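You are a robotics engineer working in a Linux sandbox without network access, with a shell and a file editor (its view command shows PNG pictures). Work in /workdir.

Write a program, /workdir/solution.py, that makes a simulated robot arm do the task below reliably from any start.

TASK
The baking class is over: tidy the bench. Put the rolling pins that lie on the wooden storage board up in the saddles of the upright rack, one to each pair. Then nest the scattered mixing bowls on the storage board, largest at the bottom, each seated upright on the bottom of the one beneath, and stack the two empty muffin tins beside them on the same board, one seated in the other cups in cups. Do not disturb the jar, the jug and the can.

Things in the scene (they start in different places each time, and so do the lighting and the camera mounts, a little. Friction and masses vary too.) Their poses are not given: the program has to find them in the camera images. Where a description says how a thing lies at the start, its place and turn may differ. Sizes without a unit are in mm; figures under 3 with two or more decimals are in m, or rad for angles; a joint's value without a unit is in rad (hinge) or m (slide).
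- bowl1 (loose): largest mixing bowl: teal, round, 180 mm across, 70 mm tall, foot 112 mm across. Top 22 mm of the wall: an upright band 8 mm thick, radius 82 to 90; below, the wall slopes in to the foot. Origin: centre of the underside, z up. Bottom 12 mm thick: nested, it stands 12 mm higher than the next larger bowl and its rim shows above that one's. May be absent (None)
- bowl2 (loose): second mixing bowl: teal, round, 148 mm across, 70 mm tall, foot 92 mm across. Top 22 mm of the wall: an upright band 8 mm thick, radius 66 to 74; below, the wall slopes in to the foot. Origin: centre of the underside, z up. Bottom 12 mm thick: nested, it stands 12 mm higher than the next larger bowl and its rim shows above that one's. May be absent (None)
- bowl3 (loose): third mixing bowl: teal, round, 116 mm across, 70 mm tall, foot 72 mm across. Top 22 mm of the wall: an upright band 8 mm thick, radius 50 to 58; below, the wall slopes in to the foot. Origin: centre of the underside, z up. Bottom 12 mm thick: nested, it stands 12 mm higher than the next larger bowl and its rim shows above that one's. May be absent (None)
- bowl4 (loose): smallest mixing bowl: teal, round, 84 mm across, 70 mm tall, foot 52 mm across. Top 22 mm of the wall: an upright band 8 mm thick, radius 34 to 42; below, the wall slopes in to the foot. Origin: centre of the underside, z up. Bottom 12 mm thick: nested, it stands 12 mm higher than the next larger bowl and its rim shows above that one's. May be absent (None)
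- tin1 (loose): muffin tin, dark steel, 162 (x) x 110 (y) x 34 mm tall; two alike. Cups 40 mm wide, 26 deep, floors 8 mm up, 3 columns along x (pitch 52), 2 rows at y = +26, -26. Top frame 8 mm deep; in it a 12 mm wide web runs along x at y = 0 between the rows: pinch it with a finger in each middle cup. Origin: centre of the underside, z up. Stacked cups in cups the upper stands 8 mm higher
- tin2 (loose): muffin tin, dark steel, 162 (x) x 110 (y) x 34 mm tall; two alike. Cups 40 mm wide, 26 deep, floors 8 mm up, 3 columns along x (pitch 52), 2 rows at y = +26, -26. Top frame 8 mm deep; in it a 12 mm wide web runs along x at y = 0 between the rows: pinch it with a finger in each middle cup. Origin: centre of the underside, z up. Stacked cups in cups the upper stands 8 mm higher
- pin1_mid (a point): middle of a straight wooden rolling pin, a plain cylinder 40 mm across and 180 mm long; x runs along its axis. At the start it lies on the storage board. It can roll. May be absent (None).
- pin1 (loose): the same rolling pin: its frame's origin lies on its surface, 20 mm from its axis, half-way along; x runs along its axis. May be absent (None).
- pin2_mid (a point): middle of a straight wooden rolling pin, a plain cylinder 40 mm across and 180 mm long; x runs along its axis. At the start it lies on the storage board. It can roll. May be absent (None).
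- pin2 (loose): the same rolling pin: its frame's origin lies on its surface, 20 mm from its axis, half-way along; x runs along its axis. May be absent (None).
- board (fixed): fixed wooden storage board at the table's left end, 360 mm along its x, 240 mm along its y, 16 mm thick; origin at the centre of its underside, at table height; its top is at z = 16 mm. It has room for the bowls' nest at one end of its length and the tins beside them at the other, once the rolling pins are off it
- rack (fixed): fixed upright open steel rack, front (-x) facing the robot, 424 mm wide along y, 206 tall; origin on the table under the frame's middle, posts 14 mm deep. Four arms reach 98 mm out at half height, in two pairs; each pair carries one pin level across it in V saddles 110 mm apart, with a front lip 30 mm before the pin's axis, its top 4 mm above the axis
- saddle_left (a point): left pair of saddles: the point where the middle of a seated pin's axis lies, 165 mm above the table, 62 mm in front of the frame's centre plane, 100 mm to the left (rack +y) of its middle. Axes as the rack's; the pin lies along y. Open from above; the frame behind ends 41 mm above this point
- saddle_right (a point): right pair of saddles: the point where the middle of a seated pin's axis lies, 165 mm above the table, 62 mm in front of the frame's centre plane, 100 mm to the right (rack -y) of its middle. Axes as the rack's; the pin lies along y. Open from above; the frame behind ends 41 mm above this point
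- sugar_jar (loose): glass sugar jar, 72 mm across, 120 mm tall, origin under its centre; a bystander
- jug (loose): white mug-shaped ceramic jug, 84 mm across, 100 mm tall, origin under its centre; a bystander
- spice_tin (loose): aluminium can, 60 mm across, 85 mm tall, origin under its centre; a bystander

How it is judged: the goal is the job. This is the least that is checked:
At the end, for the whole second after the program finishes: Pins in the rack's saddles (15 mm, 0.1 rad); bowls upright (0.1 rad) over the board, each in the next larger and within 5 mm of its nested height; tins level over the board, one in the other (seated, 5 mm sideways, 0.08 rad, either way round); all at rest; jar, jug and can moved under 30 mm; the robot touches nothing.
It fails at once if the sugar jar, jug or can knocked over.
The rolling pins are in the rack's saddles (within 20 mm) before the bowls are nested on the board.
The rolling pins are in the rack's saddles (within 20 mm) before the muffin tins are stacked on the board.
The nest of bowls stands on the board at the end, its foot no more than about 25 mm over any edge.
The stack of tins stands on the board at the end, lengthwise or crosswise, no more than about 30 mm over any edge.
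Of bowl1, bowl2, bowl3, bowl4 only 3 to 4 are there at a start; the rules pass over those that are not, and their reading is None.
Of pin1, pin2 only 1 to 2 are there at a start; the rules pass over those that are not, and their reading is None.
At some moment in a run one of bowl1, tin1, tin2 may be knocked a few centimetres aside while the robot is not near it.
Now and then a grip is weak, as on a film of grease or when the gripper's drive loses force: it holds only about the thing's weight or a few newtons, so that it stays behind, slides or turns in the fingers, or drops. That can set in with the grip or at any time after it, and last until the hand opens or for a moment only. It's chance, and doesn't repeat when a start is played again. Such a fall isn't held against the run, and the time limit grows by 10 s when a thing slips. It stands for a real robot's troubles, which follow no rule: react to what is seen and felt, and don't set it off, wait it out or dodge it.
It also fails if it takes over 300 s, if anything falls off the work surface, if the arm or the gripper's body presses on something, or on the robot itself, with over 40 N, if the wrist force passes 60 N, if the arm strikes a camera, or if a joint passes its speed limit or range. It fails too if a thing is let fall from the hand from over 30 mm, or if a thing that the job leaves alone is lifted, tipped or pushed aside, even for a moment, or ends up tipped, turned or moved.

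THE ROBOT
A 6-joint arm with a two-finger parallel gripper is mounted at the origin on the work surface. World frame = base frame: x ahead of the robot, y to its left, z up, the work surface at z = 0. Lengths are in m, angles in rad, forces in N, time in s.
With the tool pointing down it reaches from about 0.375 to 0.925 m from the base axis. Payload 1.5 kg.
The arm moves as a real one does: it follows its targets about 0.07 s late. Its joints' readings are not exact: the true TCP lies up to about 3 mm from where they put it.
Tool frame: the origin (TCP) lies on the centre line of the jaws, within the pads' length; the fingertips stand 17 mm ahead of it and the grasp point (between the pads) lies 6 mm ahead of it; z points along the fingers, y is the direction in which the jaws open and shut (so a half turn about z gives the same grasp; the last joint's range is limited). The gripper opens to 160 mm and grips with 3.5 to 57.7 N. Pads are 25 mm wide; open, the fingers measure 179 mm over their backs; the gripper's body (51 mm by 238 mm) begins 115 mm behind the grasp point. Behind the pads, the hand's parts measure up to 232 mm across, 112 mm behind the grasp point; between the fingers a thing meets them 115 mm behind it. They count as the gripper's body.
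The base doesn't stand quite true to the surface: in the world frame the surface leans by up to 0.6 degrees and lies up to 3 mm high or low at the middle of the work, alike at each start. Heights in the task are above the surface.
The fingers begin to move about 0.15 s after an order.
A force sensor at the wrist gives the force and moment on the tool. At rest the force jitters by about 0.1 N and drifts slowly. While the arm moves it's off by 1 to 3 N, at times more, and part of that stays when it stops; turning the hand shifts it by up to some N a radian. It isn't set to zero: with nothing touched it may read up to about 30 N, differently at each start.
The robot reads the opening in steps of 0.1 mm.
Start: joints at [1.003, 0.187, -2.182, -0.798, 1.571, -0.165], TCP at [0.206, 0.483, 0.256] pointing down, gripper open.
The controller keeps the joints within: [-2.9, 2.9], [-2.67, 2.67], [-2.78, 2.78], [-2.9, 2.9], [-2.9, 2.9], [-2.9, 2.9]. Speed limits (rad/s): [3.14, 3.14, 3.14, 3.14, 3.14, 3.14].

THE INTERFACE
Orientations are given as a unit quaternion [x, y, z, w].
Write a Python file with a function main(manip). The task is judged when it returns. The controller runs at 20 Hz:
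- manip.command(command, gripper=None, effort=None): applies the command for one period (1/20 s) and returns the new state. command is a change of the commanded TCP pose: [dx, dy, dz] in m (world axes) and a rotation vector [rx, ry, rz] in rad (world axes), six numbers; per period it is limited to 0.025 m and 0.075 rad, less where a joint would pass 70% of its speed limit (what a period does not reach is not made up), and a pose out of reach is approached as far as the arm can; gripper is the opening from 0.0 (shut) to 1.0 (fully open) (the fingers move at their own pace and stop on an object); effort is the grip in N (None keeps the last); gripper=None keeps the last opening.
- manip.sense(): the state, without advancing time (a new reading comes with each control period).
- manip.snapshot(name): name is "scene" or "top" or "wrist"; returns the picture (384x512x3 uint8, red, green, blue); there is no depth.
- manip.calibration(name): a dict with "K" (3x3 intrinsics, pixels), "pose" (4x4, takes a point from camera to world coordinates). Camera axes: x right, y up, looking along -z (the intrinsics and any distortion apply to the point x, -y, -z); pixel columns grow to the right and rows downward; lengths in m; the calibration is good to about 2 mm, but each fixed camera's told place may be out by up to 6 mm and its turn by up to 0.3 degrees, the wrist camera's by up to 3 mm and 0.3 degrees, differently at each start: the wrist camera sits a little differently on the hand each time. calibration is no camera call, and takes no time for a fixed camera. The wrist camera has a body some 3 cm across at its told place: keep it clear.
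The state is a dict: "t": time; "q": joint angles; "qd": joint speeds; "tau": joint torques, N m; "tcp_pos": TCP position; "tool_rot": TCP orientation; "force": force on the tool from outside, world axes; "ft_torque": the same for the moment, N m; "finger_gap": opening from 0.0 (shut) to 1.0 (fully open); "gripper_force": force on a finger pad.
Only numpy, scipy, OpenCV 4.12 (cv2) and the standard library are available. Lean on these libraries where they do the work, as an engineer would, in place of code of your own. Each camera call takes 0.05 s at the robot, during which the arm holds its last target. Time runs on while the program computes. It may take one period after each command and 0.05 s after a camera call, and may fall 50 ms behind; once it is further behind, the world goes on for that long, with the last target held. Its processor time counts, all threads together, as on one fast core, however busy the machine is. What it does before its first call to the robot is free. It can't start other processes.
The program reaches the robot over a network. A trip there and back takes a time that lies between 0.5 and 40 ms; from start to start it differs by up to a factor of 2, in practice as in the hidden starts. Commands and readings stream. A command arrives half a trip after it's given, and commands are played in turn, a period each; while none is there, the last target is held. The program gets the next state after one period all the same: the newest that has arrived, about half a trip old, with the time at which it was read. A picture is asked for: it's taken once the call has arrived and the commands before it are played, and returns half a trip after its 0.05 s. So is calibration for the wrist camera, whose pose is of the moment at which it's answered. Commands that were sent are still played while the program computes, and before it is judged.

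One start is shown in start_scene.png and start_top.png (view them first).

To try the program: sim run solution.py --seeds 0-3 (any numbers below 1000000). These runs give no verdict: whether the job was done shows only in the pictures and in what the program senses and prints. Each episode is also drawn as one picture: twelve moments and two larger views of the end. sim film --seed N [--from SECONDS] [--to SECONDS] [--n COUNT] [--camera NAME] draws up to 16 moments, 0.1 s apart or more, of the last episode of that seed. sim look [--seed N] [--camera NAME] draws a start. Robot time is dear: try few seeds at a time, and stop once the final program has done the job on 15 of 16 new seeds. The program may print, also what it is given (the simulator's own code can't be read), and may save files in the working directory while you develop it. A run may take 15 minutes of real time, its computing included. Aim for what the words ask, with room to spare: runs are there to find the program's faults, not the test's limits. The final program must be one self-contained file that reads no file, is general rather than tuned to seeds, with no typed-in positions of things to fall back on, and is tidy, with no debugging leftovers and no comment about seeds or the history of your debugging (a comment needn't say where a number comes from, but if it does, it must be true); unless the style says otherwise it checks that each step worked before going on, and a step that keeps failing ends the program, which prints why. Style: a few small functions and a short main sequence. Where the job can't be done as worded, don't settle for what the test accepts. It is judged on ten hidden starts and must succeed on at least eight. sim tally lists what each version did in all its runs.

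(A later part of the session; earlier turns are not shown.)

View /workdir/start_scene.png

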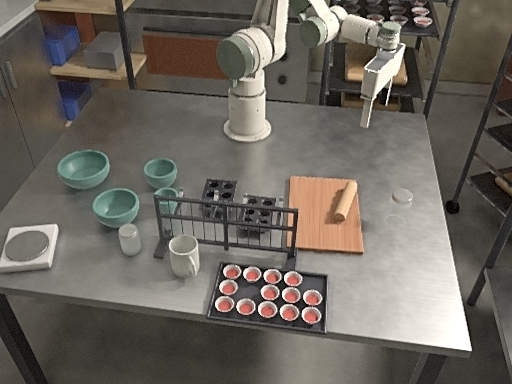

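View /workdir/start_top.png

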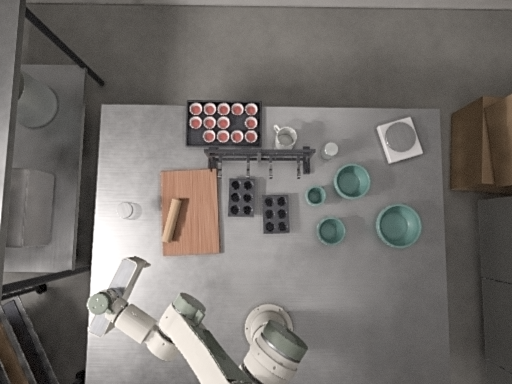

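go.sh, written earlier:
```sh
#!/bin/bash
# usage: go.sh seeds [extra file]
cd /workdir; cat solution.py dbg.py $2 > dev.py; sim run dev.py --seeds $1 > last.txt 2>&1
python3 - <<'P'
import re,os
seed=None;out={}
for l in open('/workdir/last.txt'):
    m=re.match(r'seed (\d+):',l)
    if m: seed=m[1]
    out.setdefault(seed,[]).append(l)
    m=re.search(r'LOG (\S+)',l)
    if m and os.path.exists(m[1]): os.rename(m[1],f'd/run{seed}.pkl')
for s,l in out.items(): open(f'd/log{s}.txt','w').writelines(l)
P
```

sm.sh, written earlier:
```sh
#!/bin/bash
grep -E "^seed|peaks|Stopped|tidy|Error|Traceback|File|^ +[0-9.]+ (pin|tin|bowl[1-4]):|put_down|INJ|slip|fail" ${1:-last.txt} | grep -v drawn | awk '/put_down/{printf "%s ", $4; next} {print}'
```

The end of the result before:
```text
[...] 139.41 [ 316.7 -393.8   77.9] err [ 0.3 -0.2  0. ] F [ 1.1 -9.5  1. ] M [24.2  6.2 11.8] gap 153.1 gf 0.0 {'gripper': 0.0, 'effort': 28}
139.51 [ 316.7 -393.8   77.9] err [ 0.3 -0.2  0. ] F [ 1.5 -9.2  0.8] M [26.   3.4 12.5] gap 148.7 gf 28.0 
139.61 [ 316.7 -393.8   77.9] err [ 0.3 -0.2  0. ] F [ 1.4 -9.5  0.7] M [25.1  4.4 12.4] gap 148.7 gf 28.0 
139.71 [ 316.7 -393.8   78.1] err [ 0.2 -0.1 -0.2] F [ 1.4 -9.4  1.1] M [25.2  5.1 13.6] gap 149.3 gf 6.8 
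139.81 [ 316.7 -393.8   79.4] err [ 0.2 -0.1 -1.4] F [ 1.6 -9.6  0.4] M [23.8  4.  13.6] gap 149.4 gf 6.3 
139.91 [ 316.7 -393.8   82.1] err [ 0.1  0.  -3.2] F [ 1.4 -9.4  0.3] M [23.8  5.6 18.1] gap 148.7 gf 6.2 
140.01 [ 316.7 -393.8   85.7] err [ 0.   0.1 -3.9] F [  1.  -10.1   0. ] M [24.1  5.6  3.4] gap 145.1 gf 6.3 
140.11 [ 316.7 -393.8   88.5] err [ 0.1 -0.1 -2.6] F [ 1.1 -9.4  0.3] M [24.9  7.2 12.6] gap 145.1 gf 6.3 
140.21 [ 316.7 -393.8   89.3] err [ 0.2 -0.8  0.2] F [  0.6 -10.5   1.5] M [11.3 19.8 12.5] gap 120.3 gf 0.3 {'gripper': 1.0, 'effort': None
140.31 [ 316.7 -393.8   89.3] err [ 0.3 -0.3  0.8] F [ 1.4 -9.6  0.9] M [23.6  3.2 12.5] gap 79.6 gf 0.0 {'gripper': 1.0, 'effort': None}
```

```bash
cd /workdir && cat -n solution.py | sed -n 1,480p
```

```bash
cd /workdir && cat -n solution.py | sed -n 480,1000p
```

```bash
cd /workdir && cat dbg.py go.sh sm.sh t4.py ed.py; sim tally; ls pics | head -40
```

```text
     1	"""Tidy the baking bench: rack the rolling pins, stack the muffin tins and nest the bowls on the board.
     2	
     3	The top camera gives the layout. The wrist camera measures each thing before it is gripped, in the
     4	hand and after it is put down. A hand pose is (x, y, z, yaw, lean), lean being about the jaws' axis.
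     5	"""
     6	from contextlib import suppress
     7	from dataclasses import dataclass, replace
     8	from itertools import product
     9	
    10	import cv2
    11	import numpy as np
    12	from scipy.spatial.transform import Rotation
    13	
    14	cv2.setNumThreads(1)
    15	PI = np.pi
    16	
    17	
    18	class Trouble(Exception):
    19	    """A step did not work; it may be tried again."""
    20	
    21	
    22	class Blocked(Trouble):
    23	    """A move met resistance."""
    24	
    25	
    26	class Failure(Exception):
    27	    """The job cannot go on."""
    28	
    29	
    30	# ---------------------------------------------------------------- models of the things
    31	
    32	
    33	def turn(yaw):
    34	    c, s = np.cos(yaw), np.sin(yaw)
    35	    return np.array([[c, -s], [s, c]])
    36	
    37	
    38	def wrap(angle, period):
    39	    return (angle + period / 2) % period - period / 2
    40	
    41	
    42	def apart(a, b):
    43	    """Horizontal distance between two points."""
    44	    return np.hypot(a[0] - b[0], a[1] - b[1])
    45	
    46	
    47	def outside(a, b):
    48	    """Signed distance to the corner region a < 0, b < 0."""
    49	    return np.sqrt(np.maximum(a, 0) ** 2 + np.maximum(b, 0) ** 2) + np.minimum(np.maximum(a, b), 0)
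    50	
    51	
    52	def circle(radius, height, count, x=0.0, y=0.0):
    53	    """Outline samples, a row each: x, y, outward normal, heights of the side's upper and lower edge."""
    54	    angles = np.arange(count) * 2 * PI / count
    55	    c, s = np.cos(angles), np.sin(angles)
    56	    return np.c_[x + radius * c, y + radius * s, c, s, np.full((count, 2), height)]
    57	
    58	
    59	def rectangle(hx, hy, top, low, step, x=0.0, y=0.0):
    60	    def along(half):
    61	        count = max(round(2 * half / step), 1)
    62	        return (np.arange(count) + 0.5) * 2 * half / count - half
    63	    return np.array([(x + u, y + s * hy, 0, s, top, low) for s in (-1, 1) for u in along(hx)]
    64	                    + [(x + s * hx, y + u, s, 0, top, low) for s in (-1, 1) for u in along(hy)])
    65	
    66	
    67	def pin_outline():
    68	    rows = rectangle(0.090, 0.020, 0.020, 0.020, 0.004)
    69	    rows = np.vstack([rows, rows[rows[:, 2] != 0]])  # the ends count double
    70	    rows[:, 4:] += np.sqrt(np.maximum(0.020 ** 2 - rows[:, 1:2] ** 2, 0)) * (1, -1)
    71	    return rows
    72	
    73	
    74	def rack_outline():
    75	    """The edges that show against the table from above and in front: outer rails, arms and feet."""
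    76	    top, bottom = rectangle(0.006, 0.212, 0.204, 0.194, 0.006), rectangle(0.006, 0.180, 0.036, 0.026, 0.006)
    77	    arms = np.vstack([rectangle(0.042, 0.006, 0.140, 0.128, 0.005, -0.056, y) for y in RACK_ARMS])
    78	    feet = np.vstack([rectangle(0.060, 0.014, 0.012, 0.0, 0.006, 0, y) for y in RACK_FEET])
    79	    return np.vstack([top[top[:, 2] >= 0], bottom[bottom[:, 2] < 0], arms[arms[:, 2] <= 0], feet[feet[:, 0] > 0.02]])
    80	
    81	
    82	@dataclass(frozen=True, eq=False)
    83	class Kind:
    84	    name: str
    85	    outline: np.ndarray
    86	    colour: str    # the image channel in which the inside of the outline stands out
    87	    period: float  # the turn after which it looks the same; 0 if it is round
    88	    solids: list   # rounded boxes: x, y, half x, half y, corner radius, bottom, top
    89	
    90	    @property
    91	    def size(self):
    92	        return np.hypot(*self.outline[:, :2].T).max()
    93	
    94	
    95	def bowl_kind(name, radius):
    96	    return Kind(name, circle(radius, 0.070, 120), "teal", 0, [(0, 0, radius, radius, radius, 0, 0.070)])
    97	
    98	
    99	def bright_rim(bowl):
   100	    """How a bowl shows inside another: as a light ring."""
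   101	    inner = circle(bowl.size - 0.008, 0.070, 120) * (1, 1, -1, -1, 1, 1)
   102	    return replace(bowl, outline=np.vstack([bowl.outline, inner]), colour="light")
   103	
   104	
   105	RACK_ARMS, RACK_FEET = (-0.155, -0.045, 0.045, 0.155), (-0.206, 0.206)
   106	CUPS = list(product((-0.052, 0, 0.052), (-0.026, 0.026)))
   107	BOWLS = [bowl_kind(f"bowl{i}", radius) for i, radius in enumerate((0.090, 0.074, 0.058, 0.042), 1)]
   108	TIN = Kind("tin", np.vstack([rectangle(0.081, 0.055, 0.034, 0.026, 0.008)] + [circle(0.020, 0.034, 28, *cup) for cup in CUPS]),
   109	           "dark", PI, [(0, 0, 0.081, 0.055, 0, 0, 0.034)])
   110	PIN = Kind("pin", pin_outline(), "beech", PI, [(0, 0, 0.090, 0.020, 0, 0, 0.040)])
   111	BOARD_TOP = 0.016
   112	BOARD = Kind("board", rectangle(0.180, 0.120, BOARD_TOP, 0, 0.008), "wood", PI, [(0, 0, 0.180, 0.120, 0, 0, BOARD_TOP)])
   113	RACK = Kind("rack", rack_outline(), "dark", 2 * PI,
   114	            [(0, 0, 0.008, 0.212, 0, 0, 0.206)] + [(-0.049, y, 0.049, 0.006, 0, 0.122, 0.170) for y in RACK_ARMS]
   115	            + [(0, y, half, 0.015, 0, 0, top) for y in RACK_FEET for half, top in ((0.060, 0.014), (0.036, 0.060))])
   116	CAN = Kind("can", circle(0.030, 0.085, 40), "light", 0, [(0, 0, 0.036, 0.036, 0.036, 0, 0.088)])
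   117	# The glass jar hardly shows, so all of the table beyond the board is kept clear up to its height.
   118	JAR_SIDE = Kind("jar's side", None, "", 0, [(0, 0.32, 0.30, 0.15, 0, 0, 0.122)])
   119	
   120	
   121	@dataclass(eq=False)
   122	class Thing:
   123	    kind: Kind
   124	    pos: np.ndarray     # centre of the underside
   125	    yaw: float = 0.0
   126	    score: float = 0.0  # share of the outline that the picture bore out
   127	    shown: float = 0.0  # share of it that was in plain sight
   128	
   129	    def at(self, x, y, z=0.0):
   130	        return self.pos + np.r_[turn(self.yaw) @ (x, y), z]
   131	
   132	    def top(self):
   133	        return self.pos[2] + self.kind.solids[0][6]
   134	
   135	    def distance(self, points):
   136	        """Signed distance from world points to the thing."""
   137	        xy = (points[..., :2] - self.pos[:2]) @ turn(self.yaw)
   138	        z = points[..., 2] - self.pos[2]
   139	        nearest = np.inf
   140	        for x, y, hx, hy, corner, bottom, top in self.kind.solids:
   141	            flat = outside(abs(xy[..., 0] - x) - hx + corner, abs(xy[..., 1] - y) - hy + corner) - corner
   142	            nearest = np.minimum(nearest, outside(flat, np.maximum(bottom - z, z - top)))
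   143	        return nearest
   144	
   145	    def hulls(self):
   146	        """World points on the sides of each of its solids."""
   147	        for x, y, hx, hy, corner, bottom, top in self.kind.solids:
   148	            corners = list(product((x - hx, x + hx), (y - hy, y + hy)))
   149	            xy = circle(corner, 0, 24)[:, :2] if corner else np.vstack([rectangle(hx, hy, 0, 0, 0.02, x, y)[:, :2], corners])
   150	            yield np.array([self.at(*p, z) for p in xy for z in np.linspace(bottom, top, 3)])
   151	
   152	    def silhouette(self, eye):
   153	        """World points and normals of the outline as it shows from eye."""
   154	        rows, rot = self.kind.outline, turn(self.yaw)
   155	        xy, normals = rows[:, :2] @ rot.T + self.pos[:2], rows[:, 2:4] @ rot.T
   156	        side_shows = np.sum((eye[:2] - xy) * normals, axis=1) > 0
   157	        return np.c_[xy, self.pos[2] + np.where(side_shows, rows[:, 5], rows[:, 4])], normals
   158	
   159	
   160	# ---------------------------------------------------------------- vision
   161	
   162	FAIR_FIT, GOOD_FIT = 0.6, 0.75
   163	
   164	
   165	class View:
   166	    """A picture, its camera and the channels in which the things stand out."""
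   167	
   168	    def __init__(self, image, K, pose, board_hue):
   169	        self.K, self.rot, self.eye = np.asarray(K), pose[:3, :3], pose[:3, 3]
   170	        self.valid = np.ones(image.shape[:2], np.float32)
   171	        rgb = image.astype(np.float32)
   172	        tints = rgb[::6, ::6].reshape(-1, 3) + 1
   173	        tints /= tints.mean(axis=1, keepdims=True)
   174	        greys = tints[np.argsort(np.ptp(tints, axis=1))[:len(tints) // 3]]
   175	        r, g, b = cv2.split(rgb / np.median(greys, axis=0))
   176	        light = (r + g + b) / 3 + 10
   177	        hue = (g - b) / np.maximum(r - b, 1)
   178	        warm = np.clip((r - b) / light * 8 - 1, 0, 1)
   179	        self.channels = {"teal": np.maximum(g - r, 0) / 50, "wood": np.maximum(r - b, 0) / 70, "hue": hue,
   180	                         "beech": np.clip((hue - board_hue - 0.02) * 10, 0, 2) * warm,
   181	                         "dark": -1.5 * np.log(light), "light": 3 * np.log(light)}
   182	
   183	    def project(self, points):
   184	        p = (points - self.eye) @ self.rot
   185	        return (p[..., :2] * (1, -1) / -p[..., 2:] * np.diag(self.K)[:2] + self.K[:2, 2]).astype(np.float32)
   186	
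   187	    def sample(self, colour, points):
   188	        """Channel values at a 2-D array of world points, and whether each is in plain sight."""
   189	        uv = self.project(points)
   190	        return (cv2.remap(self.channels[colour], uv, None, cv2.INTER_LINEAR, borderMode=cv2.BORDER_REPLICATE),
   191	                cv2.remap(self.valid, uv, None, cv2.INTER_LINEAR) > 0.99)
   192	
   193	    def hide(self, points):
   194	        """Mark the convex hull of these world points as blocking the view."""
   195	        ahead = points[(self.eye - points) @ self.rot[:, 2] > 0.01]
   196	        if len(ahead):
   197	            cv2.fillConvexPoly(self.valid, cv2.convexHull(self.project(ahead).astype(np.int32)), 0)
   198	
   199	
   200	def search(view, guess, reach, swing=0.0, count=1, cell=0.004):
   201	    """The best poses within reach (x, y) and swing of a guess: outline normals against a plan view's gradients."""
   202	    kind = guess.kind
   203	    pad = int(kind.size / cell) + 6
   204	    xs, ys = (guess.pos[i] + cell * np.arange(-n, n + 1) for i, n in enumerate(pad + np.int32(np.divide(reach, cell))))
   205	    level = guess.pos[2] + kind.outline[:, 4].max()
   206	    plan, seen = view.sample(kind.colour, np.stack(np.broadcast_arrays(xs[:, None], ys, level), axis=-1))
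   207	    slopes = np.dstack(np.gradient(cv2.GaussianBlur(plan, (0, 0), 0.7)))
   208	    slopes *= (cv2.erode(seen.astype(np.uint8), np.ones((3, 3))) / (np.linalg.norm(slopes, axis=2) + 0.06))[..., None]
   209	    yaw_step = 1.6 * cell / kind.size
   210	    steps = round(min(swing, kind.period / 2) / yaw_step)
   211	    yaws, scores = guess.yaw + yaw_step * np.arange(-steps, steps + 1), []
   212	    for yaw in yaws:
   213	        points, normals = replace(guess, yaw=yaw).silhouette(view.eye)
   214	        rays = points - view.eye
   215	        flat = view.eye[:2] + rays[:, :2] * (level - view.eye[2]) / rays[:, 2:]
   216	        cells = np.clip(np.rint((flat - guess.pos[:2]) / cell).astype(int) + pad, 0, 2 * pad)
   217	        template = np.zeros((2 * pad + 1, 2 * pad + 1, 2), np.float32)
   218	        np.add.at(template, tuple(cells.T), -normals / len(normals))
   219	        scores.append(cv2.matchTemplate(slopes, template, cv2.TM_CCORR))
   220	    best, which, found = np.max(scores, axis=0), np.argmax(scores, axis=0), []
   221	    for _ in range(count):
   222	        i, j = np.unravel_index(best.argmax(), best.shape)
   223	        found.append(Thing(kind, np.array([xs[i + pad], ys[j + pad], guess.pos[2]]), yaws[which[i, j]]))
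   224	        cv2.circle(best, (int(j), int(i)), int(0.03 / cell), -1, -1)
   225	    return found
   226	
   227	
   228	def refine(view, guess, free_height=False):
   229	    """Fit the outline to the nearest edges by robust least squares."""
   230	    thing = replace(guess, pos=guess.pos.copy())
   231	    pixel = np.linalg.norm(view.eye - thing.pos) / view.K[0, 0]
   232	    for span in np.maximum((0.008, 0.005, 0.003, 0.003), 2.5 * pixel):
   233	        points, normals = thing.silhouette(view.eye)
   234	        steps, per_pixel = np.linspace(-span, span, 33), 16 * pixel / span
   235	        across = points[:, None] + steps[:, None] * np.pad(normals, ((0, 0), (0, 1)))[:, None]
   236	        values, seen = view.sample(thing.kind.colour, across)
   237	        slope = -np.gradient(cv2.GaussianBlur(values, (0, 1), 0.8 * per_pixel), axis=1) * per_pixel
   238	        edge = np.maximum(slope - 0.6 * slope.max(axis=1, keepdims=True), 0) + 1e-9
   239	        offset, seen = edge @ steps / edge.sum(axis=1), seen.all(axis=1)
   240	        strong = seen & (slope.max(axis=1) > 0.04)
   241	        arm, ray = points - thing.pos, points - view.eye
   242	        jacobian = np.c_[normals, -np.sum(normals * ray[:, :2], axis=1) / ray[:, 2] * free_height,
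   243	                         (arm[:, 0] * normals[:, 1] - arm[:, 1] * normals[:, 0]) * (thing.kind.period > 0)]
   244	        change = np.zeros(4)
   245	        for scale in (span, span / 2, pixel, pixel, pixel):
   246	            weighted = jacobian.T * strong / (1 + ((offset - jacobian @ change) / scale) ** 2) ** 2
   247	            change = np.linalg.solve(weighted @ jacobian + np.diag([0.1, 0.1, 0.02, 1e-4]), weighted @ offset)
   248	        thing.pos += change[:3]
   249	        thing.yaw += change[3]
   250	    agrees = strong & (abs(offset - jacobian @ change) < max(1.2 * pixel, 0.0015))
   251	    thing.score, thing.shown = agrees.mean() / max(seen.mean(), 0.3), seen.mean()
   252	    return thing
   253	
   254	
   255	def measure(view, guess, reach, swing=0.0, free_height=False):
   256	    return refine(view, search(view, guess, (reach, reach), swing, cell=0.003)[0], free_height)
   257	
   258	
   259	def confirm(view, expected, tolerance, complaint):
   260	    """A thing's pose near the expected one, which stands if too little of it shows."""
   261	    seen = refine(view, expected)
   262	    if seen.shown < 0.2:
   263	        return expected
   264	    if seen.score < 0.5 or apart(seen.pos, expected.pos) > tolerance:
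   265	        raise Trouble(complaint)
   266	    return seen
   267	
   268	
   269	def spot(view, guess, reach, swing=PI, count=1, least=FAIR_FIT):
   270	    """Up to count separate things of a kind in a wide area."""
   271	    found = []
   272	    for rough in search(view, guess, reach, swing, count=8 * count - 7):
   273	        core = np.array([rough.at(x, 0, 0.02) for x in np.linspace(-0.6, 0.6, 5) * guess.kind.size])
   274	        if len(found) < count and all(other.distance(core).min() > -0.002 for other in found):
   275	            thing = refine(view, rough)
   276	            found += [thing] * bool(thing.score >= least)
   277	    return found
   278	
   279	
   280	# ---------------------------------------------------------------- the robot
   281	
   282	PERIOD = 0.05
   283	FULL_OPENING = 0.160
   284	TIP = 0.017     # fingertips ahead of the TCP
   285	SAFE_Z = 0.250  # TCP height at which the fingers pass over the rack
   286	FAST, CARRY, SLOW, GENTLE, CREEP = 0.35, 0.22, 0.042, 0.024, 0.012
   287	TURN_RATE = 1.2
   288	
   289	
   290	def attitude(poses):
   291	    """Tool rotation of one hand pose or of many."""
   292	    return Rotation.from_euler("ZY", np.asarray(poses)[..., 3:5]) * Rotation.from_rotvec((PI, 0, 0))
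   293	
   294	
   295	def raised(pose, height):
   296	    return pose + (0, 0, height, 0, 0)
   297	
   298	
   299	def backed_off(pose, distance):
   300	    return pose - np.r_[attitude(pose).apply((0, 0, distance)), 0, 0]
   301	
   302	
   303	def hover(pose):
   304	    """The pose from which the wrist camera looks at what the fingers reach at pose."""
   305	    return backed_off(pose, max(SAFE_Z - pose[2], 0.13) / np.cos(pose[4]))
   306	
   307	
   308	def reachable(poses):
   309	    """Whether the elbow and the last joint stay in range and the wrist keeps off the arm's own column."""
   310	    shoulder_height, side_offset, wrist_link, tool_length = 0.3396, 0.0863, 0.2065, 0.2582
   311	    poses = np.atleast_2d(poses)
   312	    axis = attitude(poses).apply((0, 0, 1))
   313	    wrist = poses[:, :3] - tool_length * axis
   314	    radius = np.maximum(np.hypot(wrist[:, 0], wrist[:, 1]), side_offset)
   315	    base = np.arctan2(wrist[:, 1], wrist[:, 0]) - np.arcsin(side_offset / radius)
   316	    pitch = np.arctan2(axis[:, 0] * np.cos(base) + axis[:, 1] * np.sin(base), -axis[:, 2])
   317	    out = np.sqrt(radius ** 2 - side_offset ** 2) - wrist_link * np.cos(pitch)
   318	    up = wrist[:, 2] - wrist_link * np.sin(pitch)
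   319	    return bool(np.all((out > 0.168 + 0.6 * np.maximum(0.28 - up, 0)) & (np.hypot(out, up - shoulder_height) < 0.73)
   320	                       & (abs(base - poses[:, 3]) < 2.75)))
   321	
   322	
   323	def hand_parts(opening, margin=0.0):
   324	    """Tool-frame points on the two fingers, the gripper's body and the wrist camera."""
   325	    def block(*spans, extra=0.0):
   326	        return np.array(list(product(*(np.linspace(a - extra, b + extra, n) for a, b, n in spans))))
   327	    finger = block((-0.0125, 0.0125, 3), (opening / 2, opening / 2 + 0.0095, 2), (-0.106, TIP, 9), extra=margin)
   328	    return [finger, finger * (1, -1, 1), block((-0.026, 0.026, 3), (-0.119, 0.119, 19), (-0.150, -0.106, 2)),
   329	            block((0.053, 0.089, 2), (-0.02, 0.02, 2), (-0.2, -0.164, 2))]
   330	
   331	
   332	class Robot:
   333	    """Smooth guarded moves, the gripper and the cameras."""
   334	
   335	    def __init__(self, manip):
   336	        self.manip, self.state = manip, manip.sense()
   337	        self.sent = self.reading()
   338	        self.pose = np.r_[self.sent[0], self.sent[1].as_euler("ZYX")[0], 0]
   339	        self.usual_force = self.state["force"]
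   340	        self.held_width = self.effort = None
   341	        self.board_hue, self.top_camera_shift = 0.4, np.zeros(3)
   342	        wrist = manip.calibration("wrist")
   343	        self.lens, self.mount = wrist["K"], np.linalg.inv(self.frame()) @ wrist["pose"]
   344	
   345	    def reading(self):
   346	        return self.state["tcp_pos"], Rotation.from_quat(self.state["tool_rot"])
   347	
   348	    def frame(self):
   349	        position, rotation = self.reading()
   350	        return np.vstack([np.c_[rotation.as_matrix(), position], (0, 0, 0, 1)])
   351	
   352	    def gap(self):
   353	        return self.state["finger_gap"] * FULL_OPENING
   354	
   355	    def step(self, pose=None, **gripper):
   356	        """One control period towards a pose. Returns the force over its recent level."""
   357	        self.pose = self.pose if pose is None else pose
   358	        position, rotation = self.pose[:3], attitude(self.pose)
   359	        change = np.r_[position - self.sent[0], (rotation * self.sent[1].inv()).as_rotvec()]
   360	        self.sent = position, rotation
   361	        self.state = self.manip.command(change, **gripper)
   362	        extra = self.state["force"] - self.usual_force
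   363	        self.usual_force = self.usual_force + 0.06 * extra
   364	        if self.held_width is not None and self.gap() < self.held_width - 0.005:
   365	            self.held_width = None
   366	            raise Trouble("it slipped out of the fingers")
   367	        return extra
   368	
   369	    def wait(self, seconds, **gripper):
   370	        for _ in range(round(seconds / PERIOD)):
   371	            self.step(**gripper)
   372	
   373	    def move(self, *legs, limit=15):
   374	        """Follow legs (pose, speed) without stopping between them; give way if the force passes limit."""
   375	        track = [self.pose]
   376	        for pose, speed in legs:
   377	            change = pose - track[-1]
   378	            swing = np.arctan2(pose[1], pose[0]) - np.arctan2(track[-1][1], track[-1][0])
   379	            angle = max(abs(change[3]), 0.8 * abs(change[3] - swing), 2.5 * abs(change[4]))
   380	            near_base = 0.2 + 2 * max(np.hypot(*(pose + track[-1])[:2]) / 2 - 0.39, 0)  # the folded elbow swings fast
   381	            time = max(np.linalg.norm(change[:3]) / min(speed, near_base), angle / TURN_RATE)
   382	            track += list(np.linspace(track[-1], pose, int(time / PERIOD) + 2)[1:])
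   383	        window = np.hanning(11)[1:-1]
   384	        padded = np.pad(track, ((8, 8), (0, 0)), mode="edge")
   385	        track = np.array([np.convolve(column, window / window.sum(), "valid") for column in padded.T]).T
   386	        for i, pose in enumerate(track[1:]):
   387	            if np.linalg.norm(self.step(pose)) > limit:
   388	                for back in (0, 1, 2, 3, 4) if np.linalg.norm((pose - track[i])[:3]) > 0.004 else (3, 4, 5):
   389	                    self.step(track[max(i - back, 0)])
   390	                self.wait(0.5)
   391	                raise Blocked("something was in the way")
   392	
   393	    def travel(self, pose):
   394	        """Take the empty hand to a pose above everything, round the base if need be."""
   395	        middle = (self.pose + pose) / 2
   396	        middle[:2] *= max(0.45 / np.hypot(*middle[:2]), 1)
   397	        direct = reachable(np.linspace(self.pose, pose, 9))
   398	        self.move(*[(corner, FAST) for corner in ([pose] if direct else [middle, pose])])
   399	
   400	    def retreat(self):
   401	        """Draw the empty hand back to looking height and open it."""
   402	        self.move((backed_off(self.pose, 0.025), 2 * SLOW), (hover(self.pose), FAST), limit=30)
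   403	        self.step(gripper=1.0)
   404	
   405	    def settle(self, tolerance=0.0008):
   406	        """Wait until the hand rests at its target; an offset that lasts is taken out of the commands."""
   407	        for _ in range(24):
   408	            self.step()
   409	            position, rotation = self.reading()
   410	            miss = max(np.linalg.norm(position - self.pose[:3]), 0.2 * (rotation * self.sent[1].inv()).magnitude())
   411	            if miss < tolerance and np.abs(self.state["qd"]).max() < 0.015:
   412	                return
   413	        self.sent = self.reading()
   414	
   415	    def touch_down(self, depth):
   416	        """Creep down until the hand is borne; returns the height of the TCP there."""
   417	        free = 0
   418	        for _ in range(3):
   419	            self.step()
   420	            free += self.state["force"][2] / 3
   421	        for _ in range(round(depth / CREEP / PERIOD)):
   422	            self.step(raised(self.pose, -CREEP * PERIOD))
   423	            if self.state["force"][2] - free > 3.0:
   424	                height = self.state["tcp_pos"][2]
   425	                self.step(np.r_[self.pose[:2], height + 0.0007, self.pose[3:]])
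   426	                return height
   427	        raise Trouble("nothing was felt below")
   428	
   429	    def set_fingers(self, opening, effort=None):
   430	        """Move the fingers and wait until they stand."""
   431	        self.held_width, self.effort = None, effort
   432	        self.wait(0.25, gripper=opening / FULL_OPENING, effort=effort)
   433	        for _ in range(30):
   434	            before = self.gap()
   435	            self.wait(0.1)
   436	            if abs(self.gap() - before) < 0.0003:
   437	                break
   438	
   439	    def check_grip(self):
   440	        if self.state["gripper_force"] < 0.75 * self.effort:
   441	            raise Trouble("the grip is weak")
   442	
   443	    def top_view(self):
   444	        camera = self.manip.calibration("top")
   445	        pose = np.array(camera["pose"])
   446	        pose[:3, 3] += self.top_camera_shift
   447	        return View(self.manip.snapshot("top"), camera["K"], pose, self.board_hue)
   448	
   449	    def wrist_view(self, in_front=()):
   450	        """A wrist picture, without the parts that the hand and the given things hide."""
   451	        image = self.manip.snapshot("wrist")
   452	        self.step()
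   453	        frame = self.frame()
   454	        view = View(image, self.lens, frame @ self.mount, self.board_hue)
   455	        for part in hand_parts(self.gap(), 0.003)[:3]:
   456	            view.hide(part @ frame[:3, :3].T + frame[:3, 3])
   457	        for thing in in_front:
   458	            for hull in thing.hulls():
   459	                view.hide(hull)
   460	        return view
   461	
   462	
   463	# ---------------------------------------------------------------- the bench
   464	
   465	WORK_MIDDLE, WORK_REACH = np.array([0.5, 0, 0]), (0.28, 0.68)
   466	
   467	
   468	@dataclass
   469	class Bench:
   470	    board: Thing
   471	    rack: Thing
   472	    pins: list
   473	    tins: list
   474	    bowls: list  # largest first
   475	    bystanders: list
   476	    plane: np.ndarray = None
   477	
   478	    def others(self, *things):
   479	        everything = [self.board, self.rack] + self.pins + self.tins + self.bowls + self.bystanders
   480	        return [other for other in everything if other not in things]
```

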